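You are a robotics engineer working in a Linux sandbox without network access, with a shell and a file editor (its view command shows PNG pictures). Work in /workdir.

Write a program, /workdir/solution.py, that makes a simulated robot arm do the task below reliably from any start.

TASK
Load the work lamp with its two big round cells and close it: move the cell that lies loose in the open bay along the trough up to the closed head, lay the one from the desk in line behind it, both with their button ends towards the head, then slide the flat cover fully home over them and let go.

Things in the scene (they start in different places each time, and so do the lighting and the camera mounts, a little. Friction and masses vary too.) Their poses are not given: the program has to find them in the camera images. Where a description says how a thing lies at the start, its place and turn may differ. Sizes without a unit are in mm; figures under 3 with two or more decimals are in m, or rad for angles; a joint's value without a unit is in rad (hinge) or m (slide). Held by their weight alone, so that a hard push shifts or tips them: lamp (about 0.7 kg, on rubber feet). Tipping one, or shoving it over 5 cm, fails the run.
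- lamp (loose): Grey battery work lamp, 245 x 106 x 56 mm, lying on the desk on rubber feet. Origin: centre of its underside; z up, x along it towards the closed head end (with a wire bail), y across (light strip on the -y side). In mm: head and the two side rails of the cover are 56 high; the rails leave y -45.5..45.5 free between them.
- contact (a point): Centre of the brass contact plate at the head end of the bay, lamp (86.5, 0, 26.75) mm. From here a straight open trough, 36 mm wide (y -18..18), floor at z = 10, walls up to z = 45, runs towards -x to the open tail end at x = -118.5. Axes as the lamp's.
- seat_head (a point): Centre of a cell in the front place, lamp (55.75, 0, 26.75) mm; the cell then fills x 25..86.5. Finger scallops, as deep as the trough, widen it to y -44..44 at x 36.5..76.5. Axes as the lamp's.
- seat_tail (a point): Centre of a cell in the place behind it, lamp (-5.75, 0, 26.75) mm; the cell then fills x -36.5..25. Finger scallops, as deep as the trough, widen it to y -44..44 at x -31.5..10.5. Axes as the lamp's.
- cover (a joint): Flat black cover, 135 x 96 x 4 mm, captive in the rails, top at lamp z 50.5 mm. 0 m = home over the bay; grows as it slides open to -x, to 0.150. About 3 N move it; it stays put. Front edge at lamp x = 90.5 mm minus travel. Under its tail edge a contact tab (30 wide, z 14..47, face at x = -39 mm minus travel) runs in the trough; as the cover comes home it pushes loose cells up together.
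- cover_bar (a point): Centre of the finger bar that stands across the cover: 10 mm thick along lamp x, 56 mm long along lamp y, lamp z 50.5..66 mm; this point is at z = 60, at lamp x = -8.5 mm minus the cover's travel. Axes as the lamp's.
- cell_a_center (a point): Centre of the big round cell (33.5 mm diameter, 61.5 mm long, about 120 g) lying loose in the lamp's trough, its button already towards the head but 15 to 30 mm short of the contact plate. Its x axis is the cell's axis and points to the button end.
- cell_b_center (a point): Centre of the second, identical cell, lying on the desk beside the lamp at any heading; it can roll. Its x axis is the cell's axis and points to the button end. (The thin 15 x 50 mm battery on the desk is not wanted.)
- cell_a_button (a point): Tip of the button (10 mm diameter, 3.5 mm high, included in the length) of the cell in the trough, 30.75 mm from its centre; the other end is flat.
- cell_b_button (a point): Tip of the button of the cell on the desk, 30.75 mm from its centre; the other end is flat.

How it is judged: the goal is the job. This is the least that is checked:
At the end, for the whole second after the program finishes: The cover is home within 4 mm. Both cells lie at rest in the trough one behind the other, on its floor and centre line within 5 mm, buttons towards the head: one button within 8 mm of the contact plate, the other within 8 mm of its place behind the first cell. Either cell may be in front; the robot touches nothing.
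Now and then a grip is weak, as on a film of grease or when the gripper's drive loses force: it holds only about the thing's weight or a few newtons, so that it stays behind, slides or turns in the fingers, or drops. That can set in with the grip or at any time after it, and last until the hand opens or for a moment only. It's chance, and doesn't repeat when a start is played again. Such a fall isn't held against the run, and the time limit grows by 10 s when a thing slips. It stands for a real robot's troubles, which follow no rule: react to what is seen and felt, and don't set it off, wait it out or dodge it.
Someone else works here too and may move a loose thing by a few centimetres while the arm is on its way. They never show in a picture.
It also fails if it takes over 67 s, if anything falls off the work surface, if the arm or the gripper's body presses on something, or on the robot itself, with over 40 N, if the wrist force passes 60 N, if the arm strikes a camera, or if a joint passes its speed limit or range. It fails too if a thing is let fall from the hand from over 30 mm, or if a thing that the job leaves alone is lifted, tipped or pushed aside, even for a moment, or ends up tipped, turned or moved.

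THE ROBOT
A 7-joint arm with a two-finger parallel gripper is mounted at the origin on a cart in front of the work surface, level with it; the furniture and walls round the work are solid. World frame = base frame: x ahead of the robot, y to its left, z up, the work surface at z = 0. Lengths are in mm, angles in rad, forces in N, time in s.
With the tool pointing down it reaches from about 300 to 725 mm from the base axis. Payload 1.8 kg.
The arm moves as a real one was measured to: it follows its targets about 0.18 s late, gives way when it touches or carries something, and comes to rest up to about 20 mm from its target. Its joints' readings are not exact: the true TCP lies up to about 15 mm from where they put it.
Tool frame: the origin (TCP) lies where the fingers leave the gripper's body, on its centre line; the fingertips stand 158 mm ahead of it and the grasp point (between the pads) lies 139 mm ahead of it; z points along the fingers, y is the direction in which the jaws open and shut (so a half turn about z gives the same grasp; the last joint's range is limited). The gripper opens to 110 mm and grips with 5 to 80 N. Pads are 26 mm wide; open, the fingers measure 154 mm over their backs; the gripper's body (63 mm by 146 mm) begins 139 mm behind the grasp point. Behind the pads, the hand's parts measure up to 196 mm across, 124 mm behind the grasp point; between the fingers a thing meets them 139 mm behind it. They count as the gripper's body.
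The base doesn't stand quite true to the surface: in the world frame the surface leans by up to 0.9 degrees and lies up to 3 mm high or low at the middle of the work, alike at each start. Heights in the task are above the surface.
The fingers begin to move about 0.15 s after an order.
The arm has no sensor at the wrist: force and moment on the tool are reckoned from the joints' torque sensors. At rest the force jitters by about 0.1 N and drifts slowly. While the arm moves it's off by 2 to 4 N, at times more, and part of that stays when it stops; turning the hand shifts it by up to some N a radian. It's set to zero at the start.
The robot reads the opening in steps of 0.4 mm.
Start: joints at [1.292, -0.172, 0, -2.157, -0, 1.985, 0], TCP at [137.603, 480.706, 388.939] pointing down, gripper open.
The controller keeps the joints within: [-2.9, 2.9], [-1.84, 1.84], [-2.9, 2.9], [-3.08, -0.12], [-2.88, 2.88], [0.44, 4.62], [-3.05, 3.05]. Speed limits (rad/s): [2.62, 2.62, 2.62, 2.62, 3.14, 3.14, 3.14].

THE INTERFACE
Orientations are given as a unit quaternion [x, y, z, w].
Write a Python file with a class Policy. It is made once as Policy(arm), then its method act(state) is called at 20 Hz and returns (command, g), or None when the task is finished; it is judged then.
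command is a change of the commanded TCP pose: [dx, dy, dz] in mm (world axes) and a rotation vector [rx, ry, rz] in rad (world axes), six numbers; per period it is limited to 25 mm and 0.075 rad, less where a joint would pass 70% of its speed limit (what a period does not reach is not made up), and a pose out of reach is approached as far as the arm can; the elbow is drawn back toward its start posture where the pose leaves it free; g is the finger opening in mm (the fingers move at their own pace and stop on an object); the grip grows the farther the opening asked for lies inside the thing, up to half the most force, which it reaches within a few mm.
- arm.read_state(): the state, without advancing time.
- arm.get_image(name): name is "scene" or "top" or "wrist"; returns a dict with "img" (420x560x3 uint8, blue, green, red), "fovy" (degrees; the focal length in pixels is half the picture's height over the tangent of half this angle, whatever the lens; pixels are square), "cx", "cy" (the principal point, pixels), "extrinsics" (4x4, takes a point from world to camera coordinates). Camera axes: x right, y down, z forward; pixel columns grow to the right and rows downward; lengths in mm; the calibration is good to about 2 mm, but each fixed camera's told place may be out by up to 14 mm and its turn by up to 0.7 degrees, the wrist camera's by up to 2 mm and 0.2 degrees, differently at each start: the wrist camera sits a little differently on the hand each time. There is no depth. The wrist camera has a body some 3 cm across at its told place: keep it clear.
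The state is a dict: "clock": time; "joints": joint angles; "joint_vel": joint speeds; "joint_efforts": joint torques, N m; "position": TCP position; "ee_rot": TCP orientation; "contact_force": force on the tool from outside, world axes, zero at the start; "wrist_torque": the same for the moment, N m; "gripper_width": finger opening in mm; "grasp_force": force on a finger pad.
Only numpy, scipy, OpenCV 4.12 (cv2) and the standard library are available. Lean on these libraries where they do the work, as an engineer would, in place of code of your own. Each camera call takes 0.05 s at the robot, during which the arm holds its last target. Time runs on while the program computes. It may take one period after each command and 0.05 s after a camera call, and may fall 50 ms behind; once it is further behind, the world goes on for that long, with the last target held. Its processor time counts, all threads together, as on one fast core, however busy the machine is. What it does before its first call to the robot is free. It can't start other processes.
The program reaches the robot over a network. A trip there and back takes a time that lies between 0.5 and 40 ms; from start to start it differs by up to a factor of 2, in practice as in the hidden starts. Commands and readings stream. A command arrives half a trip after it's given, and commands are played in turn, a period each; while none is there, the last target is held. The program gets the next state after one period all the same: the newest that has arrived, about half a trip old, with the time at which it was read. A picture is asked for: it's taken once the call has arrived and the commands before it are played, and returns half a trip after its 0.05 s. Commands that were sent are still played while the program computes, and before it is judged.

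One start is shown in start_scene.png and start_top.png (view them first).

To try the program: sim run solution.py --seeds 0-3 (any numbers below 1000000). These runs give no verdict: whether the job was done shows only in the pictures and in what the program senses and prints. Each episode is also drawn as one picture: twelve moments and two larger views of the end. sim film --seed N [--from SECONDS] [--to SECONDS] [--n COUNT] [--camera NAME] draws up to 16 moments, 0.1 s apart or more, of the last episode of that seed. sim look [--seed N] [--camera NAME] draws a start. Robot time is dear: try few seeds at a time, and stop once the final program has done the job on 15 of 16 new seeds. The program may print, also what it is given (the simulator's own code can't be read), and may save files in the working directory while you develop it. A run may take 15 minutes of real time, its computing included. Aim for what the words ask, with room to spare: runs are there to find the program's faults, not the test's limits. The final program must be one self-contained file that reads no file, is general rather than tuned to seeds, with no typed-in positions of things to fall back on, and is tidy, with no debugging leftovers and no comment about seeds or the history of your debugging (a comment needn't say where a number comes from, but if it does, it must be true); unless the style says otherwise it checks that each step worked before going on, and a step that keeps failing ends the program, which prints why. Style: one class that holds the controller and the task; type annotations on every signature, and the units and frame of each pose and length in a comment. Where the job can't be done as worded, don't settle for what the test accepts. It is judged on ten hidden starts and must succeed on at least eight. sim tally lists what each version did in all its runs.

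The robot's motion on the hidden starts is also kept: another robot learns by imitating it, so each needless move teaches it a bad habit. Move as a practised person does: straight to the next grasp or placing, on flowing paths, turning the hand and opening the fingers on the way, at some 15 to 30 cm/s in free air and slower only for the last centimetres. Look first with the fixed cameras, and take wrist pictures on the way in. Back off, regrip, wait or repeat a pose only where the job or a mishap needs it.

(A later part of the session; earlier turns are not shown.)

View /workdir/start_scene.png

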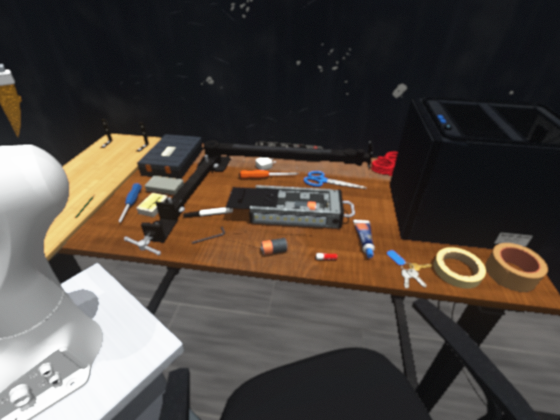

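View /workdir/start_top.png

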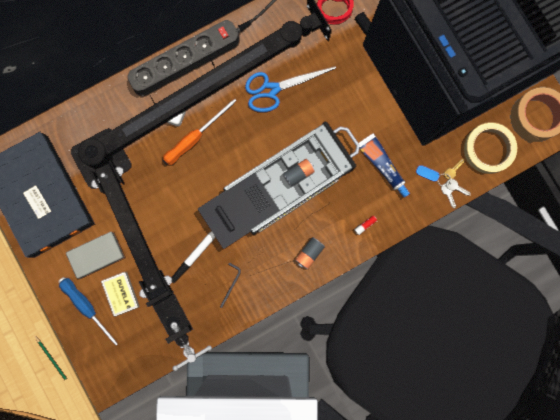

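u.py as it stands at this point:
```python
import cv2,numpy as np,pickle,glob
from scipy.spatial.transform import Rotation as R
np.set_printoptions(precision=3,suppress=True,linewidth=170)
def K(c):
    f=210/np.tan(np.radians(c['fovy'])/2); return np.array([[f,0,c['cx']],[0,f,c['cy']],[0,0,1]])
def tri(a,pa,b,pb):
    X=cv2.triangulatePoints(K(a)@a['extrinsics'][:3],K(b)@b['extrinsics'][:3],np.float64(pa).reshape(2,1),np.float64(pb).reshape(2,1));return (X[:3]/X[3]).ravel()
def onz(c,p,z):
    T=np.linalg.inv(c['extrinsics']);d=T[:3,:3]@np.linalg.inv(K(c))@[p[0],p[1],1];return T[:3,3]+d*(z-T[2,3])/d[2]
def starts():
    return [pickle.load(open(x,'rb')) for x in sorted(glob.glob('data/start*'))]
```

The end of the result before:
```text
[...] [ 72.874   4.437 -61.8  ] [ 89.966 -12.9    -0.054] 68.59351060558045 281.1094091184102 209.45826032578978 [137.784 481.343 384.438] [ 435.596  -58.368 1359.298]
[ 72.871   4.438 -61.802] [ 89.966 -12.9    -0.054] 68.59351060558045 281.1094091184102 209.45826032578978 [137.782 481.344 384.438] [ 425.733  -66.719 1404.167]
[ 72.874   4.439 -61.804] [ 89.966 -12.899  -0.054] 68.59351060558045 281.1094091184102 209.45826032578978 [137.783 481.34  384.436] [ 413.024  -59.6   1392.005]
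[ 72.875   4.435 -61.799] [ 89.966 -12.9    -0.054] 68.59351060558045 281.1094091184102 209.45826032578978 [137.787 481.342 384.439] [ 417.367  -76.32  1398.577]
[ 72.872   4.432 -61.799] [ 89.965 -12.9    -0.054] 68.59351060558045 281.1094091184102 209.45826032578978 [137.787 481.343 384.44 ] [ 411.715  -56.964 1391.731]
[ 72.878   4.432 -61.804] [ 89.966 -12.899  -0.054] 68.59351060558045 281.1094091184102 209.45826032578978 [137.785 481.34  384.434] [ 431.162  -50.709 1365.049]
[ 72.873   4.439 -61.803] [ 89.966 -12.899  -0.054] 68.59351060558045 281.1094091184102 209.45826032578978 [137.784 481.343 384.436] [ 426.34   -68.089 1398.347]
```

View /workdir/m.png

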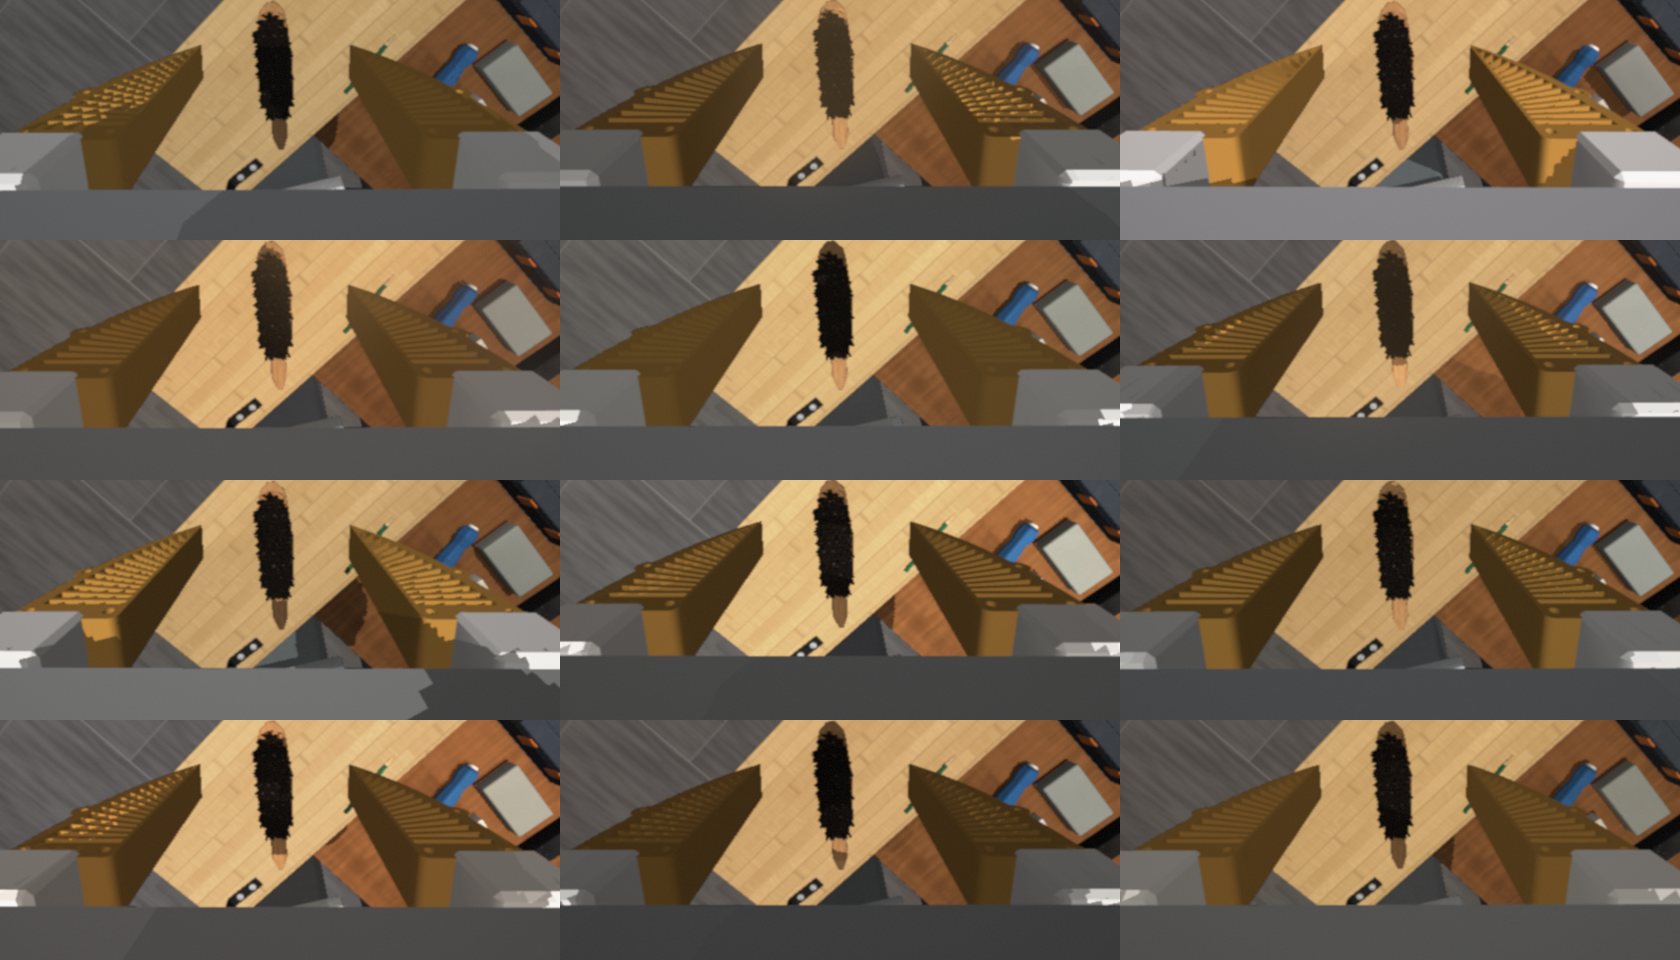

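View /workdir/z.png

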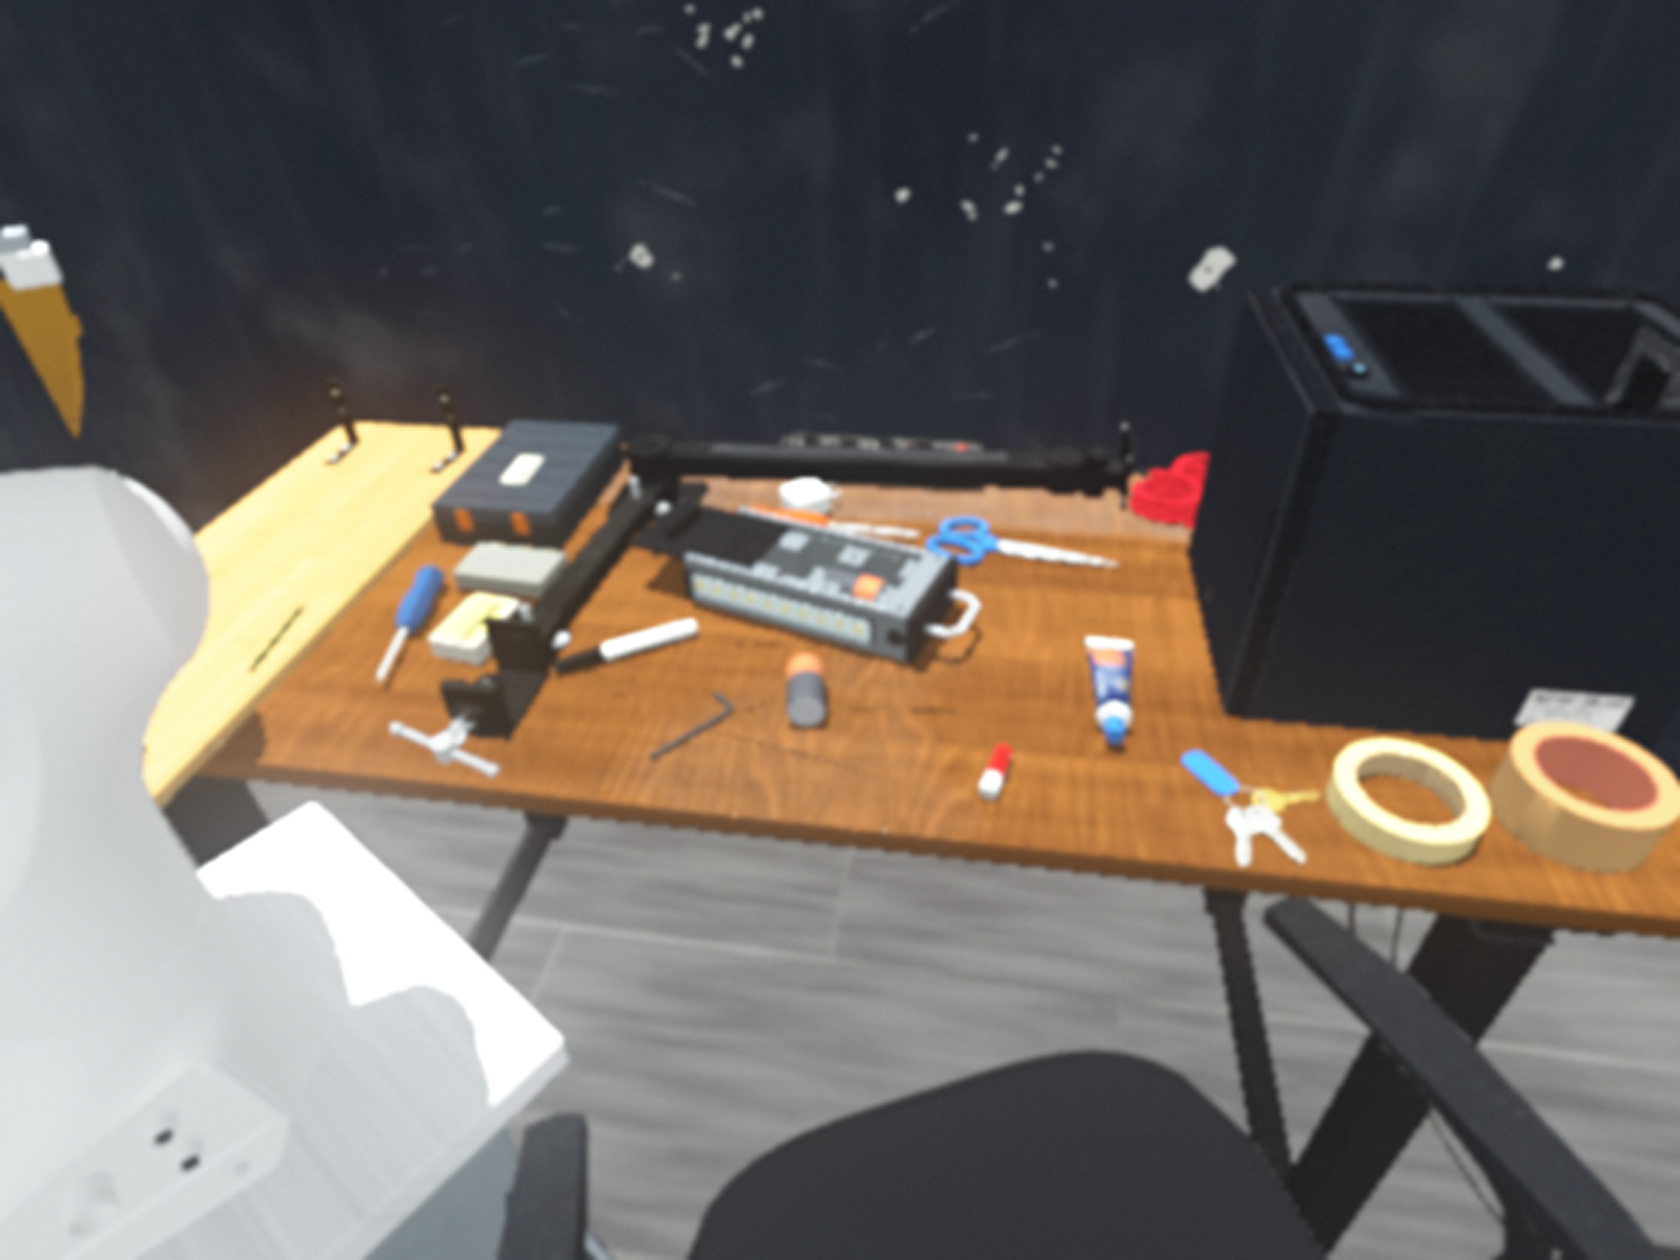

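```bash
cd /workdir; python3 -c "
from u import *
d=starts()[0];t=d['top']
for n,p,z in [('head+',(299,145),56),('head-',(311,198),56),('tail+',(183,170),56),('tail-',(193,222),56),('cellB',(291,246),17),('A',(267,180),27),('bar',(169,200),66)]: print(n,onz(t,p,z))
"
cat > probe.py <<'E'
import numpy as np, cv2, pickle, time, os
from scipy.spatial.transform import Rotation as R
def down(y): return R.from_euler('z',y)*R.from_euler('x',np.pi)
class Policy:
    def __init__(self, arm):
        self.arm=arm; self.gen=None; self.log=[]; self.pics=[]; self.g=110
    def act(self, s):
        self.s=s
        if self.gen is None:
            self.p=s['position'].copy(); self.yaw=R.from_quat(s['ee_rot']).as_euler('xyz')[2]; self.r=R.from_quat(s['ee_rot']); self.gen=self.run()
        c=next(self.gen,None)
        self.log.append((s,self.p.copy(),self.yaw,self.g))
        if c is None:
            pickle.dump((self.log,self.pics),open('probe.pkl','wb')); return None
        return c,self.g
    def pic(self,n='wrist'):
        a=self.arm.read_state(); im=self.arm.get_image(n); b=self.arm.read_state()
        self.pics.append((n,im,a,b))
    def move(self,p,yaw,T,hold=1.0,pics=()):
        p0,y0=self.p.copy(),self.yaw; n=int(T*20)
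        for i in range(1,n+1+int(hold*20)):
            u=min(1,i/n); u=u*u*u*(10-15*u+6*u*u)
            q=p0+(np.array(p)-p0)*u; self.yaw=y0+(yaw-y0)*u; r=down(self.yaw)
            c=np.r_[q-self.p,(r*self.r.inv()).as_rotvec()]; self.p=q; self.r=r
            if i in pics: self.pic()
            yield c
        self.pic()
    def run(self):
        psi=np.radians(-77.5); o=np.array([601,-3,0]); ex=np.array([np.cos(psi),np.sin(psi),0]); ez=np.array([0,0,1.])
        self.pic('top'); self.pic()
        yield from self.move(o-20*ex+ez*(158+170),psi,3.2,pics=(40,46,52,58))
        self.g=0
        yield from self.move(o-20*ex+ez*(158+90),psi,1.0,pics=(10,))
        self.pic('scene')
        self.g=55
        yield from self.move([460,-15,158+100],np.radians(35),1.8,pics=(20,28))
        yield from self.move([460,-15,158+55],np.radians(35),.7)
        yield from self.move(o-10*ex+ez*(158+100),psi+np.pi,2,pics=(30,))
        self.g=20
        yield from self.move(o-170*ex+ez*(158+100),psi+np.pi,1.2)
        yield from self.move(o-170*ex+ez*(158+100),psi,2.5)
        yield from self.move(o-160*ex+ez*(158+100),psi,1)
        yield from self.move(o-160*ex+ez*(158+95),psi,.5)
E
sim run probe.py --seeds 0-0
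cat > an.py <<'E'
from u import *
log,pics=pickle.load(open('probe.pkl','rb'))
for i,(s,p,y,g) in enumerate(log):
    if i%5==0:
        e=(R.from_quat(s['ee_rot'])*(R.from_euler('z',y)*R.from_euler('x',np.pi)).inv()).as_rotvec()
        print('%.2f'%s['clock'],p.round(1),(s['position']-p).round(1),np.degrees(e).round(2),s['contact_force'].round(1),g,'%.1f'%s['gripper_width'])
for n,im,a,b in pics:
    if n=='wrist':
      o=[]
      for st in (a,b):
        T=np.eye(4);T[:3,:3]=R.from_quat(st['ee_rot']).as_matrix();T[:3,3]=st['position']
        o.append((np.linalg.inv(T)@np.linalg.inv(im['extrinsics']))[:3,3])
      print(a['clock'],b['clock'],*o)
a=[im['img'] for n,im,_,_ in pics[2:]]; a+=[a[0]*0]*(-len(a)%4)
cv2.imwrite('m.png',np.vstack([np.hstack(a[i:i+4]) for i in range(0,len(a),4)]))
E
python3 an.py
```

View /workdir/m.png

```text
head+ [678.172 -92.37   56.   ]
head- [ 573.121 -115.243   56.   ]
tail+ [629.072 135.726  56.   ]
tail- [526.736 115.214  56.   ]
cellB [480.558 -76.481  17.   ]
A [612.501 -28.784  27.   ]
bar [568.995 160.913  66.   ]
seed 0: ran (26.05 s)
  peaks (forces smoothed over 0.04 s; joint_speed as a share of its limit): {'wrist_N': 2.61, 'joint_speed': 0.5}
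seed 0 drawn, picture: /workdir/pics/film_13_0.png
1 run
0.00 [137.8 481.3 384.4] [-0.  0.  0.] [-0.47  0.14  0.01] [0. 0. 0.] 110 110.4
0.41 [141.1 478.  384. ] [-3.3  3.3  0.4] [-0.47  0.14  1.08] [-0.1 -0.3  0. ] 110 110.0
0.66 [155.5 463.4 382.3] [-15.8  17.3   2. ] [-0.48  0.2   5.57] [-0.3  0.   0.5] 110 110.0
0.91 [185.3 433.2 378.6] [-30.8  38.4   1.7] [-0.87  0.56 11.27] [-0.8  0.8 -1.1] 110 110.0
1.16 [230.6 387.3 373. ] [-45.4  57.4   3.3] [-1.02  1.05 16.8 ] [0.3 0.1 0. ] 110 110.0
1.41 [288.4 328.7 365.9] [-56.3  70.2   6.3] [-0.99  1.08 21.42] [ 2.3  1.  -1. ] 110 110.0
1.66 [353.8 262.5 357.9] [-63.1  75.3   8.2] [-0.83  1.04 24.34] [ 3.9 -0.8 -2.5] 110 110.0
1.91 [420.4 195.  349.7] [-66.9  72.6   9.7] [-0.43  0.84 25.34] [ 5.7 -5.7 -1.8] 110 110.0
2.25 [482.  132.7 342.1] [-51.2  37.1   6.3] [ 0.2   0.19 16.8 ] [  5.3 -11.2  -0. ] 110 110.0
2.50 [532.8  81.2 335.9] [-63.2  49.    6.6] [-0.66  0.22 20.1 ] [  4.2 -10.6  -2.5] 110 110.0
2.84 [569.   44.6 331.4] [-45.6  31.5   3.9] [-0.93  0.34 14.64] [  2.1 -13.6  -1.3] 110 110.0
3.18 [589.3  24.  328.9] [-25.6  14.8   0.5] [-1.07 -0.04  8.81] [  1.5 -15.1  -0.5] 110 110.0
3.53 [596.2  17.  328.1] [-9.1  0.8 -2.3] [-1.29 -0.52  4.07] [ -0.4 -12.9  -0.7] 110 110.0
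3.78 [596.7  16.5 328. ] [-3.4 -2.4 -3.4] [-1.35 -0.67  2.43] [  0.1 -14.7  -1.4] 110 110.0
4.03 [596.7  16.5 328. ] [-1.8 -2.4 -3.4] [-1.16 -0.73  2.02] [ -0.7 -14.2  -0.6] 110 110.0
4.28 [596.7  16.5 328. ] [-1.5 -1.8 -3.6] [-0.93 -0.72  1.94] [  0.4 -14.2  -0.9] 110 110.0
4.53 [596.7  16.5 328. ] [-1.3 -1.4 -3.9] [-0.72 -0.71  1.89] [  0.1 -14.9  -1. ] 110 110.0
4.88 [596.7  16.5 327.3] [-1.  -0.9 -3.4] [-0.46 -0.7   1.82] [ -0.3 -15.   -1.3] 0 110.0
5.12 [596.7  16.5 309.2] [-1.  -0.8 14.5] [-0.35 -0.67  1.8 ] [ -0.4 -15.1  -1.1] 0 80.9
5.47 [596.7  16.5 273.4] [-1. -1. 32.] [-0.44  0.56  1.76] [ -0.  -14.5  -0.1] 0 0.4
5.72 [596.7  16.5 250.1] [ 0.5 -1.2 28.7] [-0.71  0.72  1.78] [  2.1 -15.6  -0.6] 0 0.4
5.97 [596.7  16.5 248. ] [-0.1 -1.5  2.6] [-0.88  1.02  1.82] [  0.6 -15.7  -0.9] 0 0.4
6.22 [596.7  16.5 248. ] [ 0.3 -1.4 -2.7] [-0.78  1.12  1.81] [  0.9 -13.9  -1.8] 0 0.4
6.47 [596.7  16.5 248. ] [ 0.4 -1.2 -2.9] [-0.61  1.1   1.76] [  0.7 -13.7  -1.2] 0 0.4
6.72 [596.7  16.5 248. ] [ 0.4 -0.9 -3.1] [-0.45  1.1   1.71] [  0.7 -13.4  -1.2] 0 0.4
7.15 [596.5  16.5 248. ] [ 0.7 -0.5 -3.4] [-0.22  1.11  1.46] [ -0.3 -13.3  -1.2] 55 0.4
7.40 [589.3  14.8 248.5] [ 7.8  1.3 -3.9] [-0.25  1.1  -4.36] [ -0.  -13.8  -1.2] 55 29.5
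7.65 [568.    9.9 250.1] [28.   6.5 -6.3] [ -0.61   1.05 -17.72] [  2.7 -13.6  -0.9] 55 54.8
7.90 [535.4   2.4 252.5] [ 45.9   8.6 -10.1] [ -0.48   1.09 -28.6 ] [  4.3 -12.4  -0.8] 55 55.2
8.24 [500.8  -5.6 255. ] [38.7  4.9 -7.9] [ -0.05   1.25 -30.06] [  3.5 -11.8  -0.7] 55 55.2
8.49 [474.1 -11.7 257. ] [39.7  7.2 -6.6] [ -0.03   1.22 -36.09] [ 6.7 -7.7 -0.5] 55 55.2
8.83 [461.6 -14.6 257.9] [18.8  4.1 -4.6] [  0.28   1.33 -24.55] [ 5.3 -4.8 -0.6] 55 55.2
9.08 [460. -15. 258.] [ 8.6  2.8 -3.4] [  0.48   1.28 -16.67] [ 3.4 -5.4 -0.7] 55 55.2
9.33 [460. -15. 258.] [ 4.7  2.3 -3. ] [  0.49   1.21 -14.39] [ 5.1 -3.8  0.6] 55 55.2
9.58 [460. -15. 258.] [ 4.6  2.3 -3. ] [  0.48   1.18 -14.18] [ 5.3 -4.   0. ] 55 55.2
9.83 [460. -15. 258.] [ 4.6  2.3 -3. ] [  0.49   1.18 -14.16] [ 5.3 -4.3  0.1] 55 55.2
10.08 [460.  -15.  257.9] [ 4.6  2.3 -2.9] [  0.49   1.18 -14.14] [ 5.2 -4.4  0.2] 55 55.2
10.43 [460.  -15.  241.4] [ 4.6  2.  13.4] [  0.49   1.15 -14.14] [ 5.5 -4.3  0.6] 55 55.2
10.68 [460.  -15.  216.1] [ 2.1  1.7 30.5] [  0.53   0.5  -14.15] [ 5.3 -4.4  0.9] 55 55.2
10.93 [460. -15. 213.] [-1.1  1.5  8.5] [  0.4    0.47 -14.12] [ 4.1 -3.6 -2. ] 55 55.2
11.18 [460. -15. 213.] [-1.1  1.4 -2.2] [  0.29   0.9  -14.09] [ 4.  -4.5 -2. ] 55 55.2
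11.43 [460. -15. 213.] [-0.9  1.4 -2.1] [  0.28   0.85 -14.09] [ 3.4 -4.5 -1.9] 55 55.2
11.68 [460. -15. 213.] [-0.9  1.4 -2.1] [  0.28   0.85 -14.09] [ 3.4 -4.5 -2. ] 55 55.2
12.03 [460.2 -15.  213.1] [-1.1  1.3 -2.2] [  0.27   0.85 -14.16] [ 3.6 -4.6 -2. ] 55 55.2
12.28 [465.6 -14.1 214.8] [-6.5  0.5 -3.9] [  0.25   0.86 -16.67] [ 3.  -4.  -1.8] 55 55.2
12.53 [482.6 -11.5 220.3] [-22.   -1.5  -8.2] [  0.24   0.66 -22.38] [ 4.5 -3.5 -1.4] 55 55.2
12.78 [510.2  -7.1 229.3] [-35.7  -4.3  -9.1] [  0.46  -0.6  -28.  ] [ 4.9 -1.  -1.1] 55 55.2
13.03 [542.3  -2.1 239.7] [-42.   -6.2 -10.5] [  0.56  -1.12 -30.8 ] [ 1.8 -2.1 -0.3] 55 55.2
13.28 [571.4   2.5 249.1] [-39.4  -5.3  -9.6] [  0.54  -1.01 -29.61] [ 0.6 -2.4 -1. ] 55 55.2
13.62 [590.8   5.5 255.4] [-19.9  -1.4  -5. ] [  0.64  -0.81 -21.48] [-0.5 -0.5 -0.8] 55 55.2
13.87 [598.3   6.7 257.8] [-13.7  -0.4  -5.3] [  0.71  -0.58 -18.6 ] [-3.6  1.9  0.7] 55 55.2
14.12 [598.8   6.8 258. ] [-4.6  1.  -2.5] [  0.78  -0.58 -14.92] [-3.3  1.2 -0.1] 55 55.2
14.37 [598.8   6.8 258. ] [-2.7  1.1 -2.8] [  0.78  -0.53 -14.24] [-3.8  0.9 -0.1] 55 55.2
14.62 [598.8   6.8 258. ] [-2.7  1.1 -2.9] [  0.77  -0.51 -14.17] [-3.7  0.3 -0. ] 55 55.2
14.87 [598.8   6.8 258. ] [-2.7  1.1 -2.9] [  0.77  -0.51 -14.15] [-3.7  0.4 -0.1] 55 55.2
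15.21 [598.7   7.6 258. ] [-2.5  0.3 -2.9] [  0.77  -0.51 -14.13] [-3.8  0.2  0. ] 20 55.2
15.46 [593.6  30.5 258. ] [  2.5 -22.6  -2.9] [  0.77  -0.5  -14.13] [-3.9  0.  -0. ] 20 29.1
15.71 [581.5  84.9 258. ] [ 14.  -62.2  -3. ] [  0.89  -0.42 -13.05] [-0.5 -0.   0.9] 20 20.0
15.96 [569.5 139.2 258. ] [ 20.6 -60.3  -3.5] [  1.31  -0.14 -12.67] [-2.   0.4  0.5] 20 20.0
16.21 [564.4 162.2 258. ] [ 12.6 -21.   -4.8] [  1.49   0.25 -12.44] [-3.4  1.2  0. ] 20 20.0
16.46 [564.2 163.  258. ] [ 5.8  3.8 -4.8] [  1.48   0.32 -12.31] [-2.5  1.1 -0.7] 20 20.0
16.71 [564.2 163.  258. ] [ 6.1  2.8 -4.8] [  1.44   0.31 -12.46] [-2.8  1.7 -1.2] 20 20.0
16.96 [564.2 163.  258. ] [ 6.5  1.3 -4.9] [  1.4    0.29 -12.6 ] [-2.5  0.4 -1.5] 20 20.0
17.21 [564.2 163.  258. ] [ 6.6  1.1 -5. ] [  1.32   0.26 -12.61] [-2.4  0.9 -0.9] 20 20.0
17.56 [564.2 163.  258. ] [ 6.6  1.1 -5.1] [  1.2    0.23 -12.24] [-2.8 -0.5 -1.6] 20 20.0
17.81 [564.2 163.  258. ] [ 6.7  0.8 -5.1] [ 1.14  0.15 -7.13] [-3.3  0.6 -1.3] 20 20.0
18.06 [564.2 163.  258. ] [ 6.8  0.3 -5.3] [0.97 0.02 2.76] [-1.1  1.6  0.8] 20 20.0
18.31 [564.2 163.  258. ] [ 6.7  0.5 -5.5] [ 0.62 -0.11 13.4 ] [-0.1 -0.9 -1.2] 20 20.0
18.56 [564.2 163.  258. ] [ 6.6  0.6 -5.6] [ 0.16 -0.18 24.41] [ 1.5 -0.6 -0.2] 20 20.0
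18.81 [564.2 163.  258. ] [ 6.7  0.3 -5.5] [-0.29 -0.19 36.57] [ 4.8 -2.  -0.7] 20 20.0
19.06 [564.2 163.  258. ] [ 6.9 -0.1 -5.4] [-0.71 -0.13 45.51] [ 7.  -6.1 -1.4] 20 20.0
19.31 [564.2 163.  258. ] [ 7.  -0.4 -5.1] [-1.07 -0.1  46.86] [ 3.8 -8.  -2. ] 20 20.0
19.56 [564.2 163.  258. ] [ 7.1 -0.5 -4.9] [-1.31 -0.19 39.08] [ 6.7 -9.2  0.1] 20 20.0
19.81 [564.2 163.  258. ] [ 7.1 -0.6 -4.7] [-1.32 -0.31 29.44] [  3.2 -12.7  -0.5] 20 20.0
20.06 [564.2 163.  258. ] [ 7.2 -0.8 -4.7] [-1.27 -0.36 24.71] [  3.1 -11.5   0.2] 20 20.0
20.31 [564.2 163.  258. ] [ 7.2 -0.8 -4.7] [-1.27 -0.37 24.04] [  2.9 -11.8  -0.2] 20 20.0
20.56 [564.2 163.  258. ] [ 7.2 -0.8 -4.7] [-1.27 -0.37 23.95] [  3.4 -12.1  -0.3] 20 20.0
20.81 [564.2 163.  258. ] [ 7.1 -0.5 -4.8] [-1.22 -0.36 23.92] [  3.1 -12.    0.1] 20 20.0
21.15 [564.3 162.7 258. ] [ 6.9 -0.1 -4.9] [-1.08 -0.34 23.87] [  3.1 -12.3  -0.1] 20 20.0
21.40 [564.9 159.9 258. ] [ 6.3  2.7 -5. ] [-1.01 -0.32 23.85] [  3.  -11.9   0.3] 20 20.0
21.65 [565.9 155.5 258. ] [ 6.   4.9 -5. ] [-0.94 -0.31 23.63] [  3.1 -11.8  -1.3] 20 20.0
21.90 [566.4 153.3 258. ] [ 6.6  2.9 -5.1] [-0.89 -0.3  23.19] [  3.5 -12.2  -0.1] 20 20.0
22.15 [566.4 153.2 258. ] [ 7.3  0.6 -5.1] [-0.83 -0.29 22.95] [  2.7 -12.   -0.3] 20 20.0
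22.40 [566.4 153.2 258. ] [ 7.2  0.9 -5.2] [-0.76 -0.28 22.97] [  2.7 -11.6  -0.2] 20 20.0
22.65 [566.4 153.2 258. ] [ 7.1  1.1 -5.3] [-0.69 -0.27 22.98] [  3.  -12.2  -0.5] 20 20.0
22.90 [566.4 153.2 258. ] [ 7.1  1.2 -5.3] [-0.63 -0.26 22.98] [  3.2 -11.8  -0.5] 20 20.0
23.24 [566.4 153.2 257.2] [ 7.   1.3 -4.5] [-0.55 -0.25 22.98] [  2.9 -12.4  -0.3] 20 20.0
23.49 [566.4 153.2 253.3] [ 7.   1.3 -0.7] [-0.52 -0.24 22.98] [  3.  -12.1  -0.1] 20 20.0
23.74 [566.4 153.2 253. ] [ 5.5  0.9 -2.3] [-0.49  0.   22.98] [  2.8 -14.   -0.7] 20 20.0
23.99 [566.4 153.2 253. ] [ 4.9  0.8 -2.9] [-0.45  0.09 22.98] [  2.9 -13.8  -1.2] 20 20.0
24.24 [566.4 153.2 253. ] [ 4.9  0.9 -3. ] [-0.41  0.1  22.98] [  3.5 -14.1  -1.2] 20 20.0
24.49 [566.4 153.2 253. ] [ 4.9  0.9 -3. ] [-0.38  0.1  22.98] [  3.3 -14.2  -1. ] 20 20.0
0.075 0.1583 [ 72.874   4.439 -61.798] [ 72.874   4.444 -61.797]
2.1083 2.2 [ 83.682  18.928 -60.308] [ 58.084 -10.512 -63.341]
2.5 2.5917 [ 82.275   9.066 -61.244] [ 60.08   -0.283 -62.571]
2.8917 2.9833 [ 79.873   5.182 -61.142] [ 64.162   4.243 -62.518]
3.2833 3.3833 [ 76.397   3.828 -61.388] [ 67.913   5.471 -62.276]
4.7333 4.825 [ 72.854   4.414 -61.729] [ 72.898   4.47  -61.876]
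5.275 5.3667 [ 72.923   4.301 -59.665] [ 72.798   4.632 -65.349]
6.9167 7.0167 [ 72.866   4.444 -61.746] [ 72.89    4.433 -61.875]
8.05 8.1417 [ 70.183   4.735 -62.255] [ 76.774   4.456 -61.187]
8.5417 8.6333 [ 68.391   1.779 -61.761] [ 78.073   8.296 -61.75 ]
10.0833 10.175 [ 72.873   4.442 -61.803] [ 72.883   4.421 -61.802]
11.875 11.975 [ 72.874   4.437 -61.799] [ 72.875   4.439 -61.8  ]
13.425 13.5167 [ 75.609   5.82  -63.122] [ 70.074   2.568 -60.324]
15.0667 15.1583 [ 72.875   4.437 -61.8  ] [ 72.877   4.443 -61.801]
17.3583 17.4583 [ 72.881   4.435 -61.767] [ 72.872   4.441 -61.847]
20.9583 21.05 [ 72.88    4.449 -61.758] [ 72.865   4.428 -61.846]
23.05 23.1417 [ 72.87    4.437 -61.786] [ 72.885   4.444 -61.821]
24.6417 24.7333 [ 72.868   4.437 -61.79 ] [ 72.88    4.442 -61.812]
```

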